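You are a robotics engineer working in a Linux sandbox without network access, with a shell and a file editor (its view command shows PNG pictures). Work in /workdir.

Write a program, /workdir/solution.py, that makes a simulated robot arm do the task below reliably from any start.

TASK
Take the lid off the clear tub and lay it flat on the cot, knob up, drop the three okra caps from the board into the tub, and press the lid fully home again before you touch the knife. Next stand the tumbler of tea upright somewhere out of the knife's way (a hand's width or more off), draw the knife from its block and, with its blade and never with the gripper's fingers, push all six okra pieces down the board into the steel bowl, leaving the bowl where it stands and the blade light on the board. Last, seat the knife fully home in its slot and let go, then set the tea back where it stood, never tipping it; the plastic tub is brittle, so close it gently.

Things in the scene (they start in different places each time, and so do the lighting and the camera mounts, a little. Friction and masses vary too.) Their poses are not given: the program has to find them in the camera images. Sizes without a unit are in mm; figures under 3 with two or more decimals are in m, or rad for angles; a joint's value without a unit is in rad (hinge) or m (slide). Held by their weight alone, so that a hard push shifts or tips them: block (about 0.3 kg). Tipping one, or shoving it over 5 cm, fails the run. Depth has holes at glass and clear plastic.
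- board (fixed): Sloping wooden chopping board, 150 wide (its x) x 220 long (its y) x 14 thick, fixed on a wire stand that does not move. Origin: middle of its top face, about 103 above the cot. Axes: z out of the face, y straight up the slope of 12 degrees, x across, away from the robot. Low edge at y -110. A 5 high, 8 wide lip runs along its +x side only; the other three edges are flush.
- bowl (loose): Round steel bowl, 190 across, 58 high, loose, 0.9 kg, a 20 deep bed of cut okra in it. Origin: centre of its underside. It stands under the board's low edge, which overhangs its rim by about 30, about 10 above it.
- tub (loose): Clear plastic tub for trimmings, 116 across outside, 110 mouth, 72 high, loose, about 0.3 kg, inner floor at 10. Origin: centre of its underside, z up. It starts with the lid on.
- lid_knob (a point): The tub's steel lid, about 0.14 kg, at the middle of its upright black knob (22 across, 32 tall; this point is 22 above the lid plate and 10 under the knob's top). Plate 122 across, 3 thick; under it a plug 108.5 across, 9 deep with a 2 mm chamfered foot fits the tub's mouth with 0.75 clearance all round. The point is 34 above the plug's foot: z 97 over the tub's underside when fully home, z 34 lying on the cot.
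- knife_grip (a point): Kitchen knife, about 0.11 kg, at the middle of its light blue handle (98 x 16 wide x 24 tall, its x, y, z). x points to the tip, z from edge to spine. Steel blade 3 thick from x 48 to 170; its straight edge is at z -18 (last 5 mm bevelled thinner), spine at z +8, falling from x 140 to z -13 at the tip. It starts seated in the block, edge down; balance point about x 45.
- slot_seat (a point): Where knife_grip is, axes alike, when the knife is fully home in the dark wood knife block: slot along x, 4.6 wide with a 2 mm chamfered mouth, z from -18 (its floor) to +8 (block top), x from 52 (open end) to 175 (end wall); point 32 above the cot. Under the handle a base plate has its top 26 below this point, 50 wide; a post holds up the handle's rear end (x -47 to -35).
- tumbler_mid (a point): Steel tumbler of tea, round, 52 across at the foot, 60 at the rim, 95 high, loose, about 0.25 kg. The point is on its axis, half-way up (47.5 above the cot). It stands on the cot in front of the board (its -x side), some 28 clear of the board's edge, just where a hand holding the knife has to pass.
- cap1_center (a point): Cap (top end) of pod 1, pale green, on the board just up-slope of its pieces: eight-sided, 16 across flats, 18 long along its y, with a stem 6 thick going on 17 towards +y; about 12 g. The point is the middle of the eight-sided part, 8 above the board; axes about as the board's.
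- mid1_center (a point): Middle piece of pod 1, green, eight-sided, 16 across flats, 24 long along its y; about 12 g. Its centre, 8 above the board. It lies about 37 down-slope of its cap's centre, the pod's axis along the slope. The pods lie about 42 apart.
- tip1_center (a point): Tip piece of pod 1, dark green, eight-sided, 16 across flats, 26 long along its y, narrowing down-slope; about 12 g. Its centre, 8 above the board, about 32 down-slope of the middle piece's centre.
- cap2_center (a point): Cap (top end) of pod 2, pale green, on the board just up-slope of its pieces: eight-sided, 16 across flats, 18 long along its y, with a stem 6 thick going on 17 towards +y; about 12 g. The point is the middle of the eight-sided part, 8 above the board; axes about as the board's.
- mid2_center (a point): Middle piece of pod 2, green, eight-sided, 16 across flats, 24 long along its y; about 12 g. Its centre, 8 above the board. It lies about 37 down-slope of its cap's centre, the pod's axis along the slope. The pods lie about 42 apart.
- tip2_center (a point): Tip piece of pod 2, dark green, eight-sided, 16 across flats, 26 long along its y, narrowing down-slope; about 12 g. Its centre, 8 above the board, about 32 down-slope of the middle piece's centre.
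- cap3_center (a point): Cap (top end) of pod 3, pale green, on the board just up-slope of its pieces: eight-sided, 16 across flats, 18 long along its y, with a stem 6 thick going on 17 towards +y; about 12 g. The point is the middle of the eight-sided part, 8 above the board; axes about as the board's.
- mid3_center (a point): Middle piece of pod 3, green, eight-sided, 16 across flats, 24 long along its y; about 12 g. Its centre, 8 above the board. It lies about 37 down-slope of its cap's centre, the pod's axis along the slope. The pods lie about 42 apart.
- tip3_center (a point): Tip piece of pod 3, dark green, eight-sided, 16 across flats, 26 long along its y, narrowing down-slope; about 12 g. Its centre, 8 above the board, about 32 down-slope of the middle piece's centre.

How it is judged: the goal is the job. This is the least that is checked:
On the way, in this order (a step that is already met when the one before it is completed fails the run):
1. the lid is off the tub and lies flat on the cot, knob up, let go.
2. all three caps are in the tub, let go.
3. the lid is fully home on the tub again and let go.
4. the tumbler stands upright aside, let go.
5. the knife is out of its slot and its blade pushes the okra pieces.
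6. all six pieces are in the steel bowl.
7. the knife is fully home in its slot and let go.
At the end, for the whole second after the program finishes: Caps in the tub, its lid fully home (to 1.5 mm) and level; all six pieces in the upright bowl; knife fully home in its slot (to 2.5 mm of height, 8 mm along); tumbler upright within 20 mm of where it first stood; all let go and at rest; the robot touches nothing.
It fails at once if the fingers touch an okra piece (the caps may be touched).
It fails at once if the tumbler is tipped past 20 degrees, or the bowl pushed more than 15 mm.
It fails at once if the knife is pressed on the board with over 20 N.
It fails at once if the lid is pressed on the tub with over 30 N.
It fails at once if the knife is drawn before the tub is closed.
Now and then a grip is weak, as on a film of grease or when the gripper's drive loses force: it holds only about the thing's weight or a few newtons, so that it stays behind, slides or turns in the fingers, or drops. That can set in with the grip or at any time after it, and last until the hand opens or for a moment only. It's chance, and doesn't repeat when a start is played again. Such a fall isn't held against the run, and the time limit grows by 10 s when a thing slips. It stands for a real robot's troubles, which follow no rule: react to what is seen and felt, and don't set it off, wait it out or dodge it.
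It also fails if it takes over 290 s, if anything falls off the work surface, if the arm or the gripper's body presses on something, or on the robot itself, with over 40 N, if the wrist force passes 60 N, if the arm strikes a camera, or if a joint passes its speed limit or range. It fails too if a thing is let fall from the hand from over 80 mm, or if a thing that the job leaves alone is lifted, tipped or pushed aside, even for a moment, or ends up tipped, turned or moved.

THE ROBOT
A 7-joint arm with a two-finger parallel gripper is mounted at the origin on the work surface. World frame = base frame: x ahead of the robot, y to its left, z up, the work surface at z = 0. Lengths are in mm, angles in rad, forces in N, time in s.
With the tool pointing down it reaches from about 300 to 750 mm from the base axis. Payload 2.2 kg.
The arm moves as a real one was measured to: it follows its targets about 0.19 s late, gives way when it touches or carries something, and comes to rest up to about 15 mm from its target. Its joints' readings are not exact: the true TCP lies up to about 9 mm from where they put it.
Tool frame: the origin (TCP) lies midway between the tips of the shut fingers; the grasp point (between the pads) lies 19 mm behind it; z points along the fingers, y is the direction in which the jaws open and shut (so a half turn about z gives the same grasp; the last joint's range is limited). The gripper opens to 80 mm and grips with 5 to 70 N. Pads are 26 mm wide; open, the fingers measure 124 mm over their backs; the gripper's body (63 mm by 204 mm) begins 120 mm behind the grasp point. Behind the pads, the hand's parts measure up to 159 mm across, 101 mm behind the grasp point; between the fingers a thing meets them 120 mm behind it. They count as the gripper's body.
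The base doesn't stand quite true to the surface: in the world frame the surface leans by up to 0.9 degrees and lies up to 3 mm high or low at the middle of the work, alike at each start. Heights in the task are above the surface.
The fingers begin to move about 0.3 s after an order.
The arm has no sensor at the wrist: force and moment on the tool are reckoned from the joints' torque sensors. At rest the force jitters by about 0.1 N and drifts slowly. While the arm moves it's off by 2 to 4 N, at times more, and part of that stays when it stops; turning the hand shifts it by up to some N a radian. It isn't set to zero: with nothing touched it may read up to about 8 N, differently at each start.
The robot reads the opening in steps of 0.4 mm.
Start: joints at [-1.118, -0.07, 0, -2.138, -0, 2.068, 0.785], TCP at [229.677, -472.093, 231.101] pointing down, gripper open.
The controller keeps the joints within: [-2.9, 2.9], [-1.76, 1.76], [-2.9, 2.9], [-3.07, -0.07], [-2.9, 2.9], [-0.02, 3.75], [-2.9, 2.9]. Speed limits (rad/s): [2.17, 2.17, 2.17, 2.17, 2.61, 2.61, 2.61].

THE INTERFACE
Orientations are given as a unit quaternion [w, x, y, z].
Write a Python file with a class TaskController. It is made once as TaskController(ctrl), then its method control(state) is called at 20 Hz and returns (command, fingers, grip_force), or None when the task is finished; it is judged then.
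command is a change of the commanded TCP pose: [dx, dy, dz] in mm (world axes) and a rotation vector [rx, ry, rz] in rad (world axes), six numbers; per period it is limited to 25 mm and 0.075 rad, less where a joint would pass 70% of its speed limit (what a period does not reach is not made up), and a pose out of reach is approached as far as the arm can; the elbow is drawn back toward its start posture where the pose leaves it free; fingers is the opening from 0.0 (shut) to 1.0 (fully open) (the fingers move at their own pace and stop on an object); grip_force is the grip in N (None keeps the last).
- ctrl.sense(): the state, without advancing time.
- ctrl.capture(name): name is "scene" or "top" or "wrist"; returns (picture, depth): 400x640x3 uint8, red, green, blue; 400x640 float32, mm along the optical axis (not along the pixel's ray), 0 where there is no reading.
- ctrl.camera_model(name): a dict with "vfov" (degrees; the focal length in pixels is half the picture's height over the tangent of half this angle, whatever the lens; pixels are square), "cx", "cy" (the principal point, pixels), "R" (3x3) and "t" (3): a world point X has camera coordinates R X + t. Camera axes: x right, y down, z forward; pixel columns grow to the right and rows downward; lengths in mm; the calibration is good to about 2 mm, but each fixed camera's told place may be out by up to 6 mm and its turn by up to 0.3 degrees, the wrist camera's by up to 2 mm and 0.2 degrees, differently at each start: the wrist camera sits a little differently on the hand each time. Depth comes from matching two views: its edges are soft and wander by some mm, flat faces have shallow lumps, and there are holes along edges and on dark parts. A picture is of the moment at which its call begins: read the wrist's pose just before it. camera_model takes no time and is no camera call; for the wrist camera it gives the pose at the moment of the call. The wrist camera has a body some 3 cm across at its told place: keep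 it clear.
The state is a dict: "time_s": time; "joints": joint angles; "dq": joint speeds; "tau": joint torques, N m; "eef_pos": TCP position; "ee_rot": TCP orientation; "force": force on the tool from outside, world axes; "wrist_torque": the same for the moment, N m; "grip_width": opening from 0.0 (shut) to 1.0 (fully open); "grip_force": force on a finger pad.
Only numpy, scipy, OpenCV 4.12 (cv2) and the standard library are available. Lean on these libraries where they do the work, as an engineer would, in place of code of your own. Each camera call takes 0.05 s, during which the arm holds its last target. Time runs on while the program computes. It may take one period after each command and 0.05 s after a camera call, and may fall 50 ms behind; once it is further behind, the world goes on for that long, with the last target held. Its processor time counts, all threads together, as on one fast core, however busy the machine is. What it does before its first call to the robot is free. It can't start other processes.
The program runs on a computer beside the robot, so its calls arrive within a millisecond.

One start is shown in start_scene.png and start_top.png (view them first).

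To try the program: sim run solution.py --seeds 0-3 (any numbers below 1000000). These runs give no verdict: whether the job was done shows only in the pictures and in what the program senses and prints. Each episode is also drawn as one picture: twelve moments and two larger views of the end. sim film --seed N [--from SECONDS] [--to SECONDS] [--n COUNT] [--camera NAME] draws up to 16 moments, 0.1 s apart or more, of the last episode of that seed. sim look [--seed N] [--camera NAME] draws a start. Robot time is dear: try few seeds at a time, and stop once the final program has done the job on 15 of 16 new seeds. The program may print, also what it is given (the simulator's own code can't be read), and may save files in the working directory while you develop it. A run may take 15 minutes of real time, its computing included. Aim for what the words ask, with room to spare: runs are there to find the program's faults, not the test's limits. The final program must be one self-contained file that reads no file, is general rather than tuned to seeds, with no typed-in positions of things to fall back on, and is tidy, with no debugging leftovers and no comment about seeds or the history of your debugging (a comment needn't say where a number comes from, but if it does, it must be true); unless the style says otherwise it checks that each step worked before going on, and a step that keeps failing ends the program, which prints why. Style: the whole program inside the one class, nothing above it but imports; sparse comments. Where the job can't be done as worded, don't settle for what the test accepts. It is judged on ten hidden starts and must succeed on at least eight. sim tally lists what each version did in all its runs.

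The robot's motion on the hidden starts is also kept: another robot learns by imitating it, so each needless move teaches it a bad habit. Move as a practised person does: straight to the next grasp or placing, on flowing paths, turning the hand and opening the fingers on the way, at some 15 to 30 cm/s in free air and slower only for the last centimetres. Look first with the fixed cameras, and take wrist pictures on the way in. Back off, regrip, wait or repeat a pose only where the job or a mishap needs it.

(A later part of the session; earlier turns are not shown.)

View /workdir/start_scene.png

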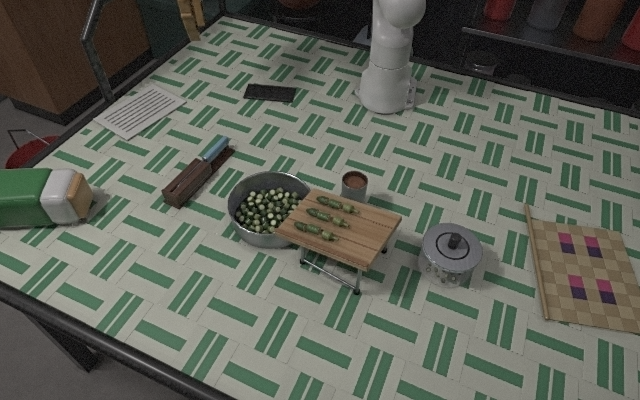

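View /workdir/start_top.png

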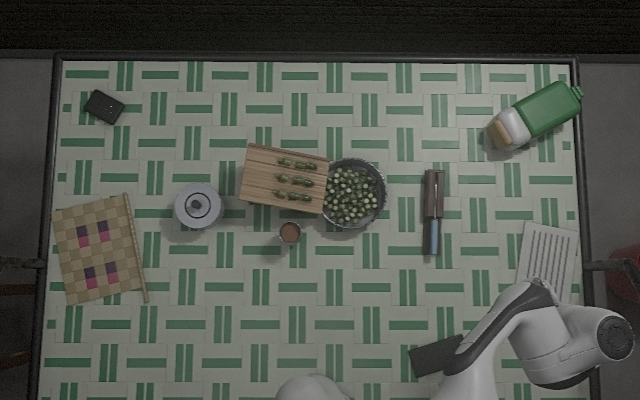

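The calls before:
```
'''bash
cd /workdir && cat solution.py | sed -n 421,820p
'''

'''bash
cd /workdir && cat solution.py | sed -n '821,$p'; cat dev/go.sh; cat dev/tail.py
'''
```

```text
        if np.median(miss) > roughness:
            raise self.Mishap(f"cannot make out {what}")
        return frame @ self.frame([0, 0, fit[2]], [-fit[0], -fit[1], 1])

    def ground(self, view, near):
        """The cot under a point, as this picture has it."""
        frame = self.frame(np.r_[near[:2], 0])
        points = self.points(view, frame, (-220, -220, -25), (220, 220, 25), 5)[0]
        if len(points):
            points = points[points[:, 2] < np.percentile(points[:, 2], 25) + 11]
        return self.plane(frame, points, "the cot")

    @staticmethod
    def blobs(points, cell, thinnest, least):
        """Masks of the connected groups of points as seen from above, without their thin parts."""
        if not len(points):
            return []
        i, j = ((points[:, :2] - points[:, :2].min(0)) / cell).astype(int).T + 3
        cells = np.zeros((i.max() + 4, j.max() + 4), bool)
        cells[i, j] = True
        cells = ndimage.binary_closing(cells, np.ones((2, 2)))
        labels, total = ndimage.label(ndimage.binary_opening(cells, np.ones((round(thinnest / cell),) * 2)))
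        areas = np.bincount(labels.ravel()) * cell ** 2
        return [labels[i, j] == k for k in range(1, total + 1) if areas[k] >= least]

    @staticmethod
    def outline(points):
        """Centre, length, breadth and long direction (towards +x) of the enclosing rectangle."""
        centre, (a, b), angle = cv2.minAreaRect(points[:, :2].astype(np.float32))
        angle = (np.radians(angle + 90 * (b > a)) + np.pi / 2) % np.pi - np.pi / 2
        return np.array(centre), max(a, b), min(a, b), angle

    def circle(self, points, radius, centre, slack, least, what):
        """The centre of a circle of known size; the points must cover the share least of its round."""
        for scale in np.array([8, 5, 3, 2, 1, 1, 1]) * slack:
            rays = points[:, :2] - centre
            miss = np.linalg.norm(rays, axis=1) - radius
            weight = 1 / (1 + (miss / scale) ** 2)
            terms = rays / (miss + radius + 1e-6)[:, None] * weight[:, None]
            centre = centre + np.linalg.lstsq(terms, miss * weight, rcond=None)[0]
        on = np.abs(miss) < 1.5 * slack
        sectors = np.unique(np.floor(np.arctan2(*rays[on].T) * 18 / np.pi))
        if len(sectors) < 36 * least or on.sum() < 0.45 * len(on):
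            raise self.Mishap(f"cannot see {what}")
        return centre

    def fit_edges(self, view, face, marks, what):
        """Slide a face in its plane so that its marks (x, y, outward x, y) lie where the depth drops away."""
        steps = np.arange(-32, 32, 0.5)
        lines = marks[:, None, :2] + marks[:, None, 2:] * steps[:, None]
        world = self.to_world(face, np.dstack([lines, np.zeros(lines.shape[:2])]))
        depth = cv2.remap(view.depth, self.pixels(view, world), None, cv2.INTER_NEAREST)
        height = np.where(depth > 0, self.to_local(view.pose, world)[..., 2] - depth, np.nan)
        on, under, over = (height > -5) & (height < 7), height < -9, height > 7

        def within(mask, first, last):
            total = np.cumsum(mask, axis=1)
            return np.roll(total, -last, axis=1) - np.roll(total, 1 - first, axis=1)

        edge = (on & (within(on, -9, 0) > 6) & (within(on | over, 1, 14) == 0) & (within(under, 1, 14) > 3)
                & (np.abs(steps) < 24))
        found = edge.any(1)
        if found.sum() < 15:
            raise self.Mishap(f"cannot see the edges of {what}")
        offset = steps[np.where(edge, np.abs(steps), 99).argmin(1)][found] + 0.5
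        x, y, nx, ny = marks[found].T
        terms, fit = np.column_stack([nx, ny, (x * ny - y * nx) / 100]), np.zeros(3)
        for scale in (30, 8, 4, 2, 1, 1):
            weighted = terms.T / (1 + ((offset - terms @ fit) / scale) ** 2)
            fit = np.linalg.solve(weighted @ terms + 0.03 * np.eye(3), weighted @ offset)
        if np.sum(np.abs(offset - terms @ fit) < 2.5) < max(12, 0.6 * len(offset)):
            raise self.Mishap(f"the edges of {what} do not fit")
        return face @ self.shift(fit[0], fit[1], 0, fit[2] / 100)

    def survey(self, again):
        """Find everything roughly, and what takes up room on the cot, in the top picture."""
        yield from self.wait(0.2 * again)
        view = self.look("top")
        points, colour = self.points(view, np.eye(4), (150, -620, -40), (850, 620, 400))
        cot = self.plane(np.eye(4), points[points[:, 2] < 30], "the cot", 8)
        points[:, 2] = self.to_local(cot, points)[:, 2]

        def best(low, high, length, breadth, what):
            layer = points[(points[:, 2] > low) & (points[:, 2] < high)]
            shapes = [self.outline(layer[mask]) for mask in self.blobs(layer, 4, 12, 1200)]
            miss = [abs(shape[1] - length) + abs(shape[2] - breadth) for shape in shapes]
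            if not shapes or min(miss) > 60:
                raise self.Mishap(f"cannot find {what}")
            centre, _, _, angle = shapes[np.argmin(miss)]
            return centre, angle

        self.lid = self.shift(*best(60, 120, 118, 114, "the tub")[0], 78)
        self.tumbler = self.shift(*best(60, 120, 58, 55, "the tumbler")[0], 0)
        centre, angle = best(22, 58, 228, 50, "the knife block")
        self.seat = self.shift(*centre, 32, angle) @ self.shift(-66)
        centre, angle = best(66, 150, 220, 155, "the board")
        slope = self.frame([0, 0, 103], [0, -np.tan(np.radians(12)), 1])
        self.board = self.shift(*centre, self.to_world(cot, [*centre, 0])[2], angle % np.pi - np.pi / 2) @ slope
        self.find_pods(view)
        red, green, blue = colour.T
        taken = points[(points[:, 2] > 16) | (red > 1.1 * green) | (blue > 1.15 * green)]
        self.clutter = KDTree(taken[np.any(self.blobs(taken, 4, 8, 300), axis=0)][::3, :2])

        # The wrist camera's sideways error shows on the inner face of the far finger.
        view, half = self.look(), self.width / 2
        face = self.points(view, view.hand, (-8, half - 4, -90), (5, half + 4, -15), 2, fingers=True)[0]
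        if len(face) > 50:
            self.mount[1] += half - np.median(face[:, 1])

    def find_pods(self, view):
        """Square the board up on its colour, then match a pod's three green parts: the cap is the top one."""
        def redness(points):
            colour = cv2.GaussianBlur(self.sample(view, self.board, points), (0, 0), 1.5) + 1
            return colour[..., 0] / colour[..., 1]

        grid = self.grid(95, 130, 0)
        red = redness(grid)
        wood = grid[red > 0.5 * (np.median(red[30:-30, 30:-30]) + 0.97)]
        centre, _, _, angle = self.outline(wood[max(self.blobs(wood, 1, 5, 0), key=np.sum)])
        self.board = self.board @ self.shift(*centre, 0, angle % np.pi - np.pi / 2)
        grid, pod = self.grid(70, 104, 12), np.zeros((21, 101), np.float32)
        for middle, half in ((85, 11), (47, 12), (15, 11)):
            pod[4:-4, middle - half:middle + half] = 1
        match = cv2.matchTemplate(-redness(grid), pod, cv2.TM_CCOEFF_NORMED)
        lanes = signal.find_peaks(match.max(1), height=0.4, distance=25)[0]
        if len(lanes) != 3:
            raise self.Mishap("cannot see three pods on the board")
        self.caps = [grid[i + 10, match[i].argmax() + 80, :2] for i in lanes]
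        self.pieces = [cap - (0, down) for cap in self.caps for down in (37, 69)]

    def free_spots(self, room):
        spots = np.mgrid[0:650:10, -650:650:10].reshape(2, -1).T
        reach = np.linalg.norm(spots, axis=1)
        spots = spots[(reach > 350) & (reach < 620) & (spots[:, 0] > np.abs(spots[:, 1]))]
        return spots[np.isinf(self.clutter.query(spots, distance_upper_bound=room)[0])]

    def see_lid(self, view, guess):
        """The middle of the plate's top, from the black ring on it or, if glare hides that, from its edge."""
        points = self.points(view, guess, (-48, -48, -35), (48, 48, 35))[0]
        plate = self.plane(guess, points[self.apart(points, np.zeros(2)) < 48], "the lid", 1.5)
        grid = self.grid(65, 65, 0)
        grey = self.sample(view, plate, grid).mean(2)
        dark = cv2.morphologyEx(np.log(grey + 10), cv2.MORPH_BLACKHAT, np.ones((7, 7)))
        ring = np.abs(np.linalg.norm(grid[28:-28, 28:-28], axis=2) - self.RING) < 1.3
        match = cv2.matchTemplate(np.minimum(dark, 0.6), ring.astype(np.float32), cv2.TM_CCOEFF)
        centre = np.array(np.unravel_index(match.argmax(), match.shape)) - 28.0
        angles, radii = np.arange(0, 2 * np.pi, 0.07), self.RING + np.arange(-4, 4.1, 0.2)
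        rays = np.column_stack([np.cos(angles), np.sin(angles), 0 * angles])
        spokes = np.r_[centre, 0] + rays[:, None] * radii[:, None]
        grey = ndimage.gaussian_filter1d(self.sample(view, plate, spokes).mean(2), 4, axis=1)
        darkest = spokes[np.arange(len(rays)), grey.argmin(1)]
        world = self.to_world(plate, darkest)
        depth = cv2.remap(view.depth, self.pixels(view, world)[None], None, cv2.INTER_NEAREST)[0]
        hidden = (depth > 0) & (np.abs(depth - self.to_local(view.pose, world)[:, 2]) > 4)
        clear = (grey.min(1) < 0.8 * np.minimum(grey[:, 0], grey[:, -1])) & ~hidden
        try:
            return plate @ self.shift(*self.circle(darkest[clear], self.RING, centre, 0.6, 0.3, "the lid"))
        except self.Mishap:
            return self.fit_edges(view, plate, np.hstack([61 * rays[:, :2], rays[:, :2]]), "the lid")

    def see_knob(self, view, guess):
        """The lid, more roughly but however it leans or shines, from its plate and the knob on it."""
        for roughness in (20, 5, 1.5):
            points = self.points(view, guess, (-42, -42, -42), (42, 42, 42), 2)[0]
            guess = self.plane(guess, points[np.linalg.norm(points, axis=1) < 42], "the lid", roughness)
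        knob = self.points(view, guess, (-45, -45, 27), (45, 45, 36))[0]
        groups = [knob[mask] for mask in self.blobs(knob, 2, 8, 150)]
        if len(groups) != 1 or self.outline(groups[0])[1] > 30:
            raise self.Mishap("cannot see the lid's knob")
        lid = guess @ self.shift(*self.outline(groups[0])[0])
        plate = self.points(view, lid, (-50, -50, -3), (50, 50, 3), 2)[0]
        if len(plate) < 200 or self.outline(plate)[2] < 70:
            raise self.Mishap("cannot see the lid's plate")
        return lid

    def see_tub(self, view):
        """How far the tub's rim is from where the lid came off."""
        points = self.points(view, self.home, (-85, -85, -7), (85, 85, 1))[0]
        return self.circle(points, 58.3, np.zeros(2), 1.5, 0.4, "the tub's rim")

    def see_tumbler(self, view, guess):
        """The point on the cot under the middle of the rim."""
        cot = self.ground(view, guess[:3, 3])
        points = self.points(view, cot, (-55, -55, 65), (55, 55, 125))[0]
        groups = [points[mask] for mask in self.blobs(points, 2, 8, 1500)]
        if not groups:
            raise self.Mishap("cannot see the tumbler")
        top = min(groups, key=lambda group: np.linalg.norm(group[:, :2].mean(0)))
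        rim = top[top[:, 2] > np.percentile(top[:, 2], 98) - 5]
        return cot @ self.shift(*self.circle(rim, 28.5, self.outline(top)[0], 1.5, 0.6, "the tumbler's rim"))

    def see_tea(self, view):
        """The surface of the tea in the held tumbler, in the hand's frame."""
        level = view.hand @ self.in_hand @ self.shift(z=80)
        points = self.points(view, level, (-15, -15, -35), (15, 15, 9))[0]
        return np.linalg.inv(view.hand) @ self.plane(level, points, "the tea")

    def see_board(self, view):
        points, colour = self.points(view, self.board, (-60, -100, -22), (55, 100, 22), 3)
        face = self.plane(self.board, points[colour[:, 0] > 1.06 * colour[:, 1]], "the board")
        marks = [(75 * side, y, side, 0) for side in (-1, 1) for y in range(-90, 91, 9)]
        marks += [(x, 110 * side, 0, side) for side in (-1, 1) for x in range(-54, 55, 6)]
        return self.fit_edges(view, face, np.array(marks), "the board")

    def see_okra(self, view):
        """Groups of points, in the board's frame, of the things lying on it."""
        points = self.points(view, self.board, (-75, -112, 9), (75, 112, 21))[0]
        return [points[mask] for mask in self.blobs(points, 1.25, 7.5, 90)]

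    def see_strays(self, view):
        """Okra lying where none belongs: (its support, its centre and axis on that, the points round it)."""
        cot = self.ground(view, view.hand[:3, 3])
        bowl = self.to_world(self.board, [0, -175, 0])
        bed = self.frame(self.to_world(cot, self.to_local(cot, bowl) * [1, 1, 0] + [0, 0, 20]), cot[:3, 2])
        strays = []
        for support, size, floor in ((self.board, 115, 6), (cot, 330, 6), (bed, 85, 9), (self.lid, 62, 6)):
            points, colour = self.points(view, support, (-size, -size, floor), (size, size, 110))
            okra = (colour[:, 0] < 1.06 * colour[:, 1]) & (colour[:, 1] > 1.2 * colour[:, 2]) & (points[:, 2] < 38)
            if support is cot:
                world = self.to_world(cot, points)
                for thing, radius in ((bowl, 98), (self.home[:3, 3], 60), (self.lid[:3, 3], 62)):
                    okra &= self.apart(world, thing) > radius
            elif support is self.board:
                for known in self.pieces + self.caps:
                    okra &= (np.abs(points[:, :2] - known) > (10, 15)).any(1)
            for mask in self.blobs(points[okra], 1.6, 8, 100):
                body = points[okra][mask]
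                if self.outline(body)[1] > 45 or not 12 < np.percentile(body[:, 2], 90) < 36:
                    continue
                centre = body[body[:, 2] > 11, :2].mean(0)
                own = okra & (self.apart(points, centre) < 28)
                axis = cv2.fitLine(points[own, :2].astype(np.float32), cv2.DIST_L2, 0, 0.01, 0.01)[:2, 0]
                stemmed = np.ptp(points[own, :2] @ axis) > 29 or body[:, 2].max() > 24
                if stemmed or support is not self.board:
                    near = points[self.apart(points, centre) < 80]
                    near = near[(KDTree(points[own, :2]).query(near[:, :2])[0] > 4) | (near[:, 2] > 38)]
                    strays.append((support, centre, np.arctan2(axis[1], axis[0]), near))
        return strays

    def caps_in_tub(self, view):
        cot = self.ground(view, self.home[:3, 3])
        points = self.points(view, cot, (-54, -54, 20), (54, 54, 48))[0]
        points = points[self.apart(points, np.zeros(2)) < 54]
        areas = [4 * len(np.unique(points[mask, :2] // 2, axis=0)) for mask in self.blobs(points, 2, 8, 100)]
        return sum(max(1, int(area / 380 + 0.55)) for area in areas)

    def see_seat(self, view):
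        """Where the knife's grip lies when it is home, from the block's top face."""
        cot = self.ground(view, self.to_world(self.seat, [80, 0, 0]))
        seat = self.frame(self.to_world(cot, self.to_local(cot, self.seat[:3, 3]) * [1, 1, 0] + [0, 0, 32]),
                          cot[:3, 2], self.seat[:3, 0])
        points, colour = self.points(view, seat, (60, -35, 3), (170, 35, 13), 2)
        top = points[colour[:, 0] > colour[:, 2], 2]
        if len(top) < 60:
            raise self.Mishap("cannot see the knife block")
        marks = [(x, 22 * side, 0, side) for side in (-1, 1) for x in range(60, 176, 4)]
        marks += [(52, y * side, -1, 0) for side in (-1, 1) for y in range(10, 20, 2)]
        face = seat @ self.shift(z=np.median(top))
        for _ in range(2):
            face = self.fit_edges(view, face, np.array(marks), "the knife block")
        return face @ self.shift(z=-8)

    def see_knife(self, view, hold):
        """The knife's pose in the upright plane through the pose hold, from its spine and its handle's front."""
        points = self.points(view, hold, (-60, -5, -130), (125, 5, 70), fingers=True)[0]
        thin = points[np.abs(points[:, 1]) < 2.5][:, ::2]
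        rays = thin - self.to_local(hold, view.pose[:3, 3])[::2]
        order = np.argsort(np.linalg.norm(rays, axis=1))
        nearest = thin[order][np.unique(np.round(200 * np.arctan2(rays[:, 0], -rays[:, 1]))[order],
                                        return_index=True)[1]]
        radius = np.linalg.norm(nearest - (0, 11), axis=1)
        spine = nearest[(radius > 36) & (radius < 100) & (nearest @ (1, -1) > 0)].astype(np.float32)
        if len(spine) < 10:
            raise self.Mishap("cannot see the knife")
        dx, dz, x, z = cv2.fitLine(spine, cv2.DIST_WELSCH, 1.0, 0.01, 0.001)[:, 0]
        line = self.shift(x, 0, z, 0, (np.arctan2(-dz, dx) + np.pi / 4) % np.pi - np.pi / 4)
        along, _, up = self.to_local(line, points).T
        handle = along[(up > 1.8) & (up < 6) & (np.linalg.norm(points, axis=1) < 60)]
        if len(handle) < 25:
            raise self.Mishap("cannot see the knife's handle")
        return hold @ line @ self.shift(np.percentile(handle, 97) - 47.5, 0, -8.5)

    # ---- The lid

    def over(self, thing, height):
        """The hand pointing down at a thing beside the board, turned much as it is for the caps."""
        yaw = max(np.arctan2(thing[1, 3], thing[0, 3]), 0) - np.pi / 2
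        level = self.frame(thing[:3, 3], thing[:3, 2], [np.cos(yaw), np.sin(yaw), 0])
        return level @ self.shift(z=height) @ self.FLIP

    def see_held_lid(self, view):
        guess = view.hand @ self.in_hand
        lid = self.see_lid(view, guess)
        self.lid = self.frame(lid[:3, 3], lid[:3, 2], view.hand[:3, 0])
        self.in_hand = np.linalg.inv(view.hand) @ self.lid

    def lid_onto(self, place):
        return self.over(place, 0) @ self.FLIP @ np.linalg.inv(self.in_hand)

    def take_lid(self, top):
        def look(view):
            self.lid = self.see_lid(view, self.lid)

        def target():
            if lean < 20:
                return self.over(self.lid, 7)
            knob = self.frame(self.lid[:3, 3], self.lid[:3, 2], self.lid[:3, 2] * (-1, -1, 0)) @ self.shift(z=21)
            return self.easier(knob @ self.shift(pitch=np.radians(np.clip(lean - 35, 0, 30))) @ self.shift(z=-12))

        def measure():
            self.in_hand = np.linalg.inv(self.hand) @ self.frame(self.lid[:3, 3], self.lid[:3, 2], self.hand[:3, 0])
            self.see_held_lid(self.look())
            if self.home is None:
                self.home = self.lid

        lean = self.tilt(self.lid, np.eye(4))
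        yield from self.reach(target, top, look, gate=30, tolerance=7, opening=46)
        yield from self.pick(22, 35, 16, 55, measure)

    def find_lid(self):
        """Look for the lid round where it was lost, and for the tub, which it may have knocked."""
        near = self.hand[:3, 3]
        yield from self.back_off(30)
        for point in (near, near + (0, 70, 0), near - (0, 70, 0)):
            view = yield from self.overlook(point)
            cot = self.ground(view, near)
            points = self.points(view, cot, (-220, -220, 7), (220, 220, 130), 3)[0]
            cells, index, counts = np.unique(points[:, :2] // 25, axis=0, return_inverse=True, return_counts=True)
            for cell in sorted(np.flatnonzero(counts > 15), key=lambda k: np.linalg.norm(cells[k] + 0.5)):
                with suppress(self.Mishap):
                    lid = self.see_knob(view, cot @ self.shift(*np.median(points[index.ravel() == cell], axis=0)))
                    self.lid = self.see_knob(view, lid)
                    break
            else:
                continue
            with suppress(self.Mishap):
                self.lid = self.see_lid(view, self.lid)
            if self.home is not None:
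                with suppress(self.Mishap):
                    off = self.see_tub(view)
                    self.home = self.home @ self.shift(*off * (np.linalg.norm(off) > 4))
            return cot
        raise self.Stop("the lid was dropped and cannot be found knob up")

    def lid_is_parked(self, cot):
        return (abs(self.to_local(cot, self.lid[:3, 3])[2] - 12) < 4 and self.tilt(self.lid, cot) < 3
                and self.apart(self.lid[:3, 3], self.home[:3, 3]) > 122)

    def lid_is_home(self):
        return abs(self.to_local(self.home, self.lid[:3, 3])[2]) < 1.8 and self.tilt(self.lid, self.home) < 1.4

    def open_tub(self, again):
        if again and (not self.holding or self.home is None):
            cot = yield from self.find_lid()
            if self.home is not None and self.lid_is_parked(cot):
                return
        if not self.holding:
            yield from self.take_lid(160)
        yield from self.park_lid()

    def park_lid(self):
        spots = self.free_spots(90)
        spots = spots[self.apart(spots, self.home[:3, 3]) > 145]
        if not len(spots):
            raise self.Stop("there is no room for the lid")
        spot = spots[np.argmin(self.apart(spots, self.home[:3, 3]) + 0.2 * np.linalg.norm(spots, axis=1)
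                               + 0.3 * self.apart(spots, self.board[:3, 3]))]
        cot = self.frame(np.r_[spot, self.home[2, 3] - 75], self.home[:3, 2])

        def look(view):
            nonlocal cot
            cot = self.ground(view, spot)
            self.see_held_lid(view)

        def target():
            return self.lid_onto(cot @ self.shift(z=12))

        yield from self.reach(target, self.home[2, 3] + 42, look, gate=8, tolerance=20, stop=4, speed=200, bend=28)
        yield from self.press(target, 3.5, 18)
        yield from self.release(40)
        self.lid = self.see_lid(self.look(), self.hand @ self.in_hand)
        if not self.lid_is_parked(cot):
            raise self.Mishap("the lid does not lie flat")
        yield from self.glide(self.backed(self.aim, 30), 200)

    def close_tub(self, again):
        def target():
            return self.lid_onto(self.home)

        def nudge(sideways):
            """A lid caught on the rim leans towards the side that has room."""
            lean = (self.lid[:3, 2] @ self.home[:3, :3])[:2]
            if np.linalg.norm(lean) > 0.015:
                self.home = self.home @ self.shift(*1.6 * lean / np.linalg.norm(lean))
            else:
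                self.home = self.moved(self.home, sideways * self.hand[:3, 1])

        if again and not self.holding:
            yield from self.find_lid()
            if self.lid_is_home():
```

```text
                return
            if self.apart(self.lid[:3, 3], self.home[:3, 3]) < 5:
                nudge(0)
        if not self.holding:
            yield from self.take_lid(125)
        if self.tilt(self.in_hand, self.FLIP) > 12:
            yield from self.park_lid()
            yield from self.take_lid(0)
        if self.apart(self.lid[:3, 3], self.home[:3, 3]) < 125:
            yield from self.glide(self.moved(self.aim, [0, 0, max(self.home[2, 3] + 45 - self.aim[2, 3], 0)]), 120)
        yield from self.reach(target, self.home[2, 3] + 50, self.see_held_lid,
                              gate=12, tolerance=2, stop=11, speed=200, bend=30)
        for attempt, sideways in enumerate((1.8, -3.6, 5.4, -7.2, 3.6)):
            upright = self.in_hand
            yield from self.press(target, 5, 14)
            self.see_held_lid(self.look())
            if self.lid_is_home() or attempt == 4:
                break
            nudge(sideways)
            if attempt == 0:
                self.in_hand = upright
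            else:
                yield from self.glide(self.backed(target(), 13), 50)
                self.touching = False
                yield from self.arrive(1.2)
                self.see_held_lid(self.look())
        yield from self.release(80)
        self.lid = self.see_lid(self.look(), self.lid)
        if not self.lid_is_home():
            raise self.Mishap("the lid is not home")
        yield from self.glide(self.backed(self.aim, 30), 200)

    # ---- The caps

    def take_cap(self):
        def target():
            return self.board @ self.shift(*self.caps[0] + (0, 1), 3.5, -np.pi / 2) @ self.FLIP

        def look(view):
            self.board, expected = self.see_board(view), self.caps[0]
            for group in self.see_okra(view):
                low, high = np.percentile(group[:, :2], [2, 98], axis=0)
                if (high - low > (10, 12)).all():
                    middle, cap = (low + high) / 2, np.array([(low[0] + high[0]) / 2, low[1] + 8])
                    self.caps = [cap if self.apart(cap, old) < 14 else old for old in self.caps]
                    self.pieces = [middle if self.apart(middle, old) < 12 else old for old in self.pieces]
            if self.caps[0] is expected:
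                raise self.Mishap("cannot see the cap")

        try:
            yield from self.reach(target, 170, look, gate=22, tolerance=4, opening=34)
        finally:
            self.caps.pop(0)
        yield from self.pick(16, 20, 20, 100)

    def stray_grip(self, support, centre, axis, around):
        """A grasp across the cap that keeps the fingers clear of what is round it, upright if it can be."""
        known = [(x, y, 10) for x, y in self.pieces for _ in range(30)]
        if support is not self.board:
            known = np.vstack([known] + [self.grid(75, 110, z)[::4, ::4].reshape(-1, 3) for z in (0, -14)])
        known = self.to_local(support, self.to_world(self.board, known))
        around = np.vstack([around[::len(around) // 1500 + 1], known[self.apart(known, centre) < 80]])
        leans = [(0, 0)] + [(size * np.cos(a), size * np.sin(a)) for size in (0.3, 0.6) for a in np.arange(8) * np.pi / 4]
        options = []
        for turn, lean, slide in product((0, 0.4, -0.4), leans, (0, 7, -7)):
            grip = self.frame([*centre, 3.5 + 8 * np.hypot(*lean)], [*lean, 1], [np.cos(axis + turn), np.sin(axis + turn), 0])
            grip = grip @ self.shift(slide)
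            x, y, z = self.to_local(grip, around).T
            blocked = np.sum((np.abs(x) < 16) & (np.abs(y) < 17 + 0.37 * z) & (z > 0)) // 3
            options.append((blocked, abs(turn) + np.hypot(*lean) + abs(slide) / 20, support @ grip))
        blocked, _, grip = min(options, key=lambda option: option[:2])
        if blocked > (0 if support is self.board else 8):
            raise self.Stop("a dropped cap lies where the fingers cannot get at it")
        return self.easier(grip)

    def take_stray(self):
        """Search for a lost cap and grasp it, unless it has fallen into the tub."""
        lost, tub, board = self.hand[:3, 3], self.home[:3, 3], self.board[:3, 3]
        yield from self.back_off(40)
        ring = [lost + 130 * np.array([np.cos(a), np.sin(a), 0]) for a in np.radians([-90, 180, 90, 0])]
        way = [(tub + board) / 2, self.to_world(self.board, [0, -205, 0]), tub, board]
        for point in [lost, *sorted(way, key=lambda p: self.apart(p, lost))] + [p for p in ring if 370 < np.hypot(*p[:2]) < 700]:
            view = yield from self.overlook(point)
            with suppress(self.Mishap):
                self.board = self.see_board(view)
            strays = self.see_strays(view)
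            if strays:
                break
            if self.caps_in_tub(view) > self.binned:
                return
        else:
            raise self.Stop("a cap was dropped and cannot be found")
        stray = min(strays, key=lambda s: self.apart(self.to_world(s[0], [*s[1], 0]), lost))
        grip, place = self.stray_grip(*stray), self.to_world(stray[0], [*stray[1], 0])

        def look(view):
            nonlocal grip, place
            with suppress(self.Mishap):
                self.board = self.see_board(view)
            for support, centre, _, _ in self.see_strays(view):
                seen = self.to_world(support, [*centre, 0])
                if np.linalg.norm(seen - place) < 15:
                    grip, place = self.moved(grip, seen - place), seen

        yield from self.reach(lambda: grip, 170, look, gate=30, tolerance=4, opening=30)
        yield from self.pick(16, 20, 20, 100)

    def bin_cap(self, again):
        if not again:
            yield from self.take_cap()
        elif not self.holding:
            yield from self.take_stray()
        if self.holding:
            off = np.zeros(2)

            def look(view):
                nonlocal off
                off = self.see_tub(view)

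            def target():
                return self.over(self.home @ self.shift(*off), -32) @ self.shift(0, 18 * (self.binned - 1))

            yield from self.reach(target, 165, look, gate=35, tolerance=18)
            yield from self.arrive(16)
            yield from self.release(34)
            self.home = self.home @ self.shift(*off * (1 if np.linalg.norm(off) > 2.5 else 0.4))
            yield from self.glide(self.backed(self.aim, 45), 220)
            view = self.look()
            inner = view.width / 2 - 4
            if len(self.points(view, view.hand, (-11, -inner, -22), (11, inner, 0), fingers=True)[0]) > 60:
                raise self.Stop("a cap sticks to the fingers")
        self.binned += 1

    # ---- The tea

    def tea_frame(self, foot):
        return self.frame(foot[:3, 3], foot[:3, 2], self.board[:3, 0])

    def move_tea(self, spot, again):
        def find(view):
            self.tumbler = self.see_tumbler(view, self.tumbler)

        def grip():
            return self.tea_frame(self.tumbler) @ self.shift(z=48) @ self.FLIP

        def measure():
            nonlocal tea
            self.in_hand = np.linalg.inv(self.hand) @ self.tea_frame(self.tumbler)
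            self.in_hand[1, 3] = 0
            tea = self.see_tea(self.look())

        def check(view):
            now = self.see_tea(view)
            if abs(now[2, 3] - tea[2, 3]) > 3.5 or self.tilt(now, tea) > 5:
                raise self.Mishap("the tumbler slides in the fingers")

        def look(view):
            nonlocal place
            place = self.ground(view, spot)

        def target():
            return self.tea_frame(place) @ np.linalg.inv(self.in_hand)

        if again:
            if self.holding:
                self.squeeze = 60.0
                yield from self.arrive(10)
                low = self.moved(self.aim, [0, 0, self.gripped[2, 3] - self.aim[2, 3]])
                yield from self.press(lambda: low, 3.5, 6)
                self.tumbler = self.hand @ self.in_hand
            yield from self.back_off(max(self.tumbler[2, 3] + 125 - self.aim[2, 3], 0))
            yield from self.arrive(15)
            yield from self.release(80)
            yield from self.wait(1.0, lambda: self.width > 78)
            with suppress(self.Mishap):
                find(self.look())
                if self.apart(self.tumbler[:3, 3], spot) < 6:
                    return
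        yield from self.reach(grip, 150, find, gate=52, tolerance=6, opening=80)
        if self.tea_home is None:
            self.tea_home = self.tumbler[:3, 3]
        tea = None
        yield from self.pick(60, 35, 18, 70, measure)
        place, self.watch = self.frame(np.r_[spot[:2], self.tumbler[2, 3]], self.tumbler[:3, 2]), check
        yield from self.wait(1.0, lambda: self.hand[2, 3] > self.gripped[2, 3] + 6)
        check(self.look())
        yield from self.reach(target, self.aim[2, 3], look, gate=8, tolerance=8, stop=4, speed=160, bend=20, run_in=10)
        self.watch = None
        yield from self.press(target, 3.5, 14)
        yield from self.release(80)
        self.tumbler = self.hand @ self.in_hand
        yield from self.wait(0.4, lambda: self.width > 70)
        find(self.look())
        if self.apart(self.tumbler[:3, 3], spot) > 10:
            raise self.Mishap("the tumbler is not in its place")
        yield from self.glide(self.backed(self.aim, 55), 180)

    def tea_aside(self, again):
        """Carry it along the jaws' axis, in which they hold it upright best, away from the knife's path."""
        home = self.tumbler[:3, 3] if self.tea_home is None else self.tea_home
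        lane = self.to_world(self.board, [(-80, y, 0) for y in range(-120, 41, 20)])
        spots = self.free_spots(85)
        for point in (home, *lane, *np.linspace(self.seat[:3, 3], lane[4], 12)):
            spots = spots[self.apart(spots, point) > 150]
        if not len(spots):
            raise self.Stop("there is no room for the tumbler")
        cost = self.apart(spots, home) + np.abs((spots - home[:2]) @ self.board[:2, 0])
        yield from self.move_tea(spots[np.argmin(cost)], again)

    def tea_back(self, again):
        yield from self.move_tea(self.tea_home, again)

    # ---- The knife

    def see_held_knife(self, view):
        self.in_hand = np.linalg.inv(view.hand) @ self.see_knife(view, view.hand @ self.FLIP)

    def droop(self):
        return np.arctan2(self.in_hand[2, 0], self.in_hand[0, 0])

    def check_knife(self, view):
        self.see_held_knife(view)
        ends = [self.KNIFE_HOLD, (170, 0, -18)]
        if np.abs(self.to_world(self.in_hand, ends) - self.to_world(self.as_drawn, ends)).max() > 4:
            raise self.Mishap("the knife has moved in the fingers")

    def see_seated_knife(self, view):
        """The knife's pose relative to its seat."""
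        self.seat = self.see_seat(view)
        knife = self.see_knife(view, self.seat @ self.shift(*self.KNIFE_HOLD))
        colour = self.points(view, knife, (-49, -9, 6), (49, 9, 17))[1]
        if np.sum(colour[:, 2] > 1.08 * colour[:, 0]) < 40:
            raise self.Mishap("cannot see the knife in its slot")
        return np.linalg.inv(self.seat) @ knife

    def knife_is_home(self, lie):
        return abs(lie[0, 3]) < 6 and np.abs(self.to_world(lie, [(0, 0, 0), (140, 0, 0)])[:, 2]).max() < 2.5

    def draw_knife(self, lie):
        def look(view):
            self.seat = self.see_seat(view)

        def measure():
            self.in_hand = self.as_drawn = np.linalg.inv(self.shift(*self.KNIFE_HOLD) @ self.FLIP)
            self.see_held_knife(self.look())
            self.as_drawn, self.loose = self.in_hand, False

        yield from self.reach(lambda: self.seat @ lie @ self.shift(*self.KNIFE_HOLD) @ self.FLIP, 140, look,
                              gate=26, tolerance=5, opening=40)
        yield from self.pick(16, 45, 20, 60, measure)
        self.watch = self.check_knife
        yield from self.glide(self.backed(self.aim, 14), 80)

    def sweep(self):
        """One stroke down the board, the edge 3 mm over it and the tip short of the lip."""
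        def blade(y):
            tip = min(63, min(x for x, _ in self.pieces) + 108)
            return self.board @ self.shift(tip - 170, y, 18 + 3) @ np.linalg.inv(self.in_hand)

        def look(view):
            nonlocal behind
            self.board = self.see_board(view)
            behind = max([behind] + [group[:, 1].max() + 12 for group in self.see_okra(view)])

        behind = max(y for _, y in self.pieces) + 26
        yield from self.reach(lambda: blade(behind), 170, look, gate=18, tolerance=6, speed=220)
        yield from self.arrive(10)
        yield from self.glide(blade(-120), 70)
        yield from self.arrive(8)
        view = self.look()
        self.pieces = [group[:, :2].mean(0) for group in self.see_okra(view)]
        self.swept = not self.pieces
        with suppress(self.Mishap):
            self.spilt = any(support[2, 3] < self.seat[2, 3] - 22 for support, *_ in self.see_strays(view))
        yield from self.glide(self.backed(self.aim, 30), 150)

    def seat_knife(self):
        """Lower it into the slot. If it hangs askew, the tip goes in first and the knife is laid down round it."""
        def target():
            tip = self.seat @ self.shift(169 - 26 * np.sin(max(pitch, 0)), self.slot_offset, -18, 0, pitch)
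            at = (tip @ self.shift(-170, 0, 18) @ np.linalg.inv(self.in_hand))[:3, 3]
            return self.frame(at, self.seat[:3, 2], self.seat[:3, 0]) @ self.FLIP

        def follow(view):
            nonlocal pitch
            self.see_held_knife(view)
            pitch = self.droop()

        def look(view):
            self.seat = self.see_seat(view)

        pitch = self.droop()
        if self.loose:
            self.firm, self.watch = 0.0, follow
        top = 170 + 140 * np.sin(min(1.5 * pitch, np.pi / 2)) if pitch > 0.05 else 170
        yield from self.reach(target, top, look, gate=30, tolerance=2, stop=29, speed=220)
        left = yield from self.press(target, 5, 14)
        if left > 12:
            yield from self.glide(self.backed(self.aim, 20), 80)
            self.slot_offset = 1.5 - self.slot_offset if self.slot_offset <= 0 else -self.slot_offset
            raise self.Mishap("the blade missed the slot")
        if abs(pitch) > 0.015:
            self.squeeze, self.watch = 6.0, self.see_held_knife
            while abs(pitch) > 0.015:
                pitch -= np.clip(pitch, -0.025, 0.025)
                yield from self.step_to(target(), 100)
            self.touching = False
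            yield from self.arrive(4)
            yield from self.press(target, 5, 8)
        yield from self.release(40)
        yield from self.wait(0.3, lambda: self.width > 30)
        if not self.knife_is_home(self.see_seated_knife(self.look())):
            raise self.Mishap("the knife is not home")
        yield from self.glide(self.backed(self.aim, 30), 200)

    def clear_board(self, again):
        lie = np.eye(4)
        if again and self.holding:
            self.squeeze = 70.0
            yield from self.wait(0.25)
            try:
                self.check_knife(self.look())
                self.loose = self.loose or self.state["grip_force"] < self.firm
            except self.Mishap:
                self.loose = True
            self.watch = self.check_knife
        elif again:
            yield from self.back_off(40)
            pose = self.seat @ self.shift(0, 0, 90) @ self.FLIP
            yield from self.reach(lambda: pose, self.aim[2, 3], lambda view: None, gate=0, tolerance=30, opening=70)
            yield from self.arrive(5)
            try:
                lie = self.see_seated_knife(self.look())
            except self.Mishap:
                raise self.Stop("the knife was dropped outside its slot, and cannot be taken up edge down")
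            if self.swept and self.knife_is_home(lie):
                return
        if self.holding and self.loose and not self.swept:
            yield from self.seat_knife()
        if not self.holding:
            yield from self.draw_knife(lie)
        for _ in range(3):
            if not self.swept:
                yield from self.sweep()
        if not self.swept:
            raise self.Stop("okra stays on the board after three strokes")
        yield from self.seat_knife()
#!/bin/bash
# usage: go.sh [-i inject.py] seeds...
cd /workdir; inj=/dev/null; if [ "$1" = -i ]; then inj=$2; shift 2; fi
for s in "$@"; do ( cat solution.py dev/tail.py $inj | sed "s/run_SEED/run_$s/" > dev/r$s.py; rm -f data/run_$s.*; sim run dev/r$s.py --seeds $s > data/out_$s.txt 2>&1; rm dev/r$s.py ) & done; wait; for s in "$@"; do cat data/out_$s.txt data/run_$s.txt; done

import pickle as _pk, time as _tm, builtins as _b, traceback as _tb, sys as _sys
np.set_printoptions(precision=3, suppress=True, linewidth=160)
_Base = TaskController
class _Rec:
    def __init__(s, c): s.c=c; s.pics=[]
    def sense(s): return s.c.sense()
    def camera_model(s,n): s.m=s.c.camera_model(n); return s.m
    def capture(s,n):
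        st=s.c.sense(); r=s.c.capture(n); f=_sys._getframe(1); names=[]
        while f and f.f_code.co_name!='control': names.append(f.f_code.co_name); f=f.f_back
        s.pics.append(('/'.join(names[::-1]),r[0],r[1],s.m,st,s.o.mount.copy())); return r
class TaskController(_Base):
    def __init__(s, ctrl):
        global print
        s.rec=_Rec(ctrl); s.rec.o=s; s.log=[]; s.lines=[]
        def print(*a):
            s.lines.append(' '.join(['%.2f'%s.state['time_s']]+[('%.2f'%x if isinstance(x,float) else str(x)) for x in a]))
        _Base.__init__(s, s.rec)
    def press(s,*a):
        r=yield from _Base.press(s,*a); print('  press left',r,'err',s.gap(a[0](),s.hand)[:2],'F',s.force-s.unloaded); return r
    def grasp(s,*a):
        g=s.aim.copy(); yield from _Base.grasp(s,*a); print('  grasp',s.width,s.to_local(g,s.hand[:3,3]))
    def lid_is_home(s):
        print('  lid',s.to_local(s.home,s.lid[:3,3]),s.tilt(s.lid,s.home)); return _Base.lid_is_home(s)
    def knife_is_home(s,l):
        print('  knife',s.gap(l,np.eye(4))[[0,2,4]]); return _Base.knife_is_home(s,l)
    def see_okra(s,v):
        g=_Base.see_okra(s,v); s.okra=len(g); return g
    def release(s,o):
        if s.tea_home is not None and s.swept and s.width>40: print('  tea off',((s.hand@s.in_hand)[:2,3]-s.tea_home[:2]))
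        yield from _Base.release(s,o)
    def control(s, st):
        if s.holding and s.log and st['grip_force']<s.log[-1][0]['grip_force']-2 and s.squeeze>6: print('  FORCE DIP',st['grip_force'])
        try: r=_Base.control(s, st)
        except Exception: s.lines.append(_tb.format_exc()); r=None
        g=s.script; names=[]
        while g is not None and hasattr(g,'gi_code'): names.append(g.gi_code.co_name); g=g.gi_yieldfrom
        s.log.append((st,s.refs[-1][:3,3].copy(),s.error.copy(),s.opening,'/'.join(names),s.trim.copy(),s.sent.copy()))
        if r is not None: r=_inject(s,st,r,names)
        if r is None or st['time_s']>285:
            for n in ('top','scene'): s.rec.camera_model(n); s.rec.capture(n)
            open('/workdir/data/run_SEED.txt','w').write('\n'.join(s.lines)+'\n')
            _pk.dump(s.log,open('/workdir/data/run_SEED.pkl','wb'))
            for i in range(0,len(s.rec.pics),25): _pk.dump(s.rec.pics[i:i+25],open('/workdir/data/run_SEED.p%03d'%i,'wb'))
            return None
        return r
def _inject(s,st,r,names): return r
```

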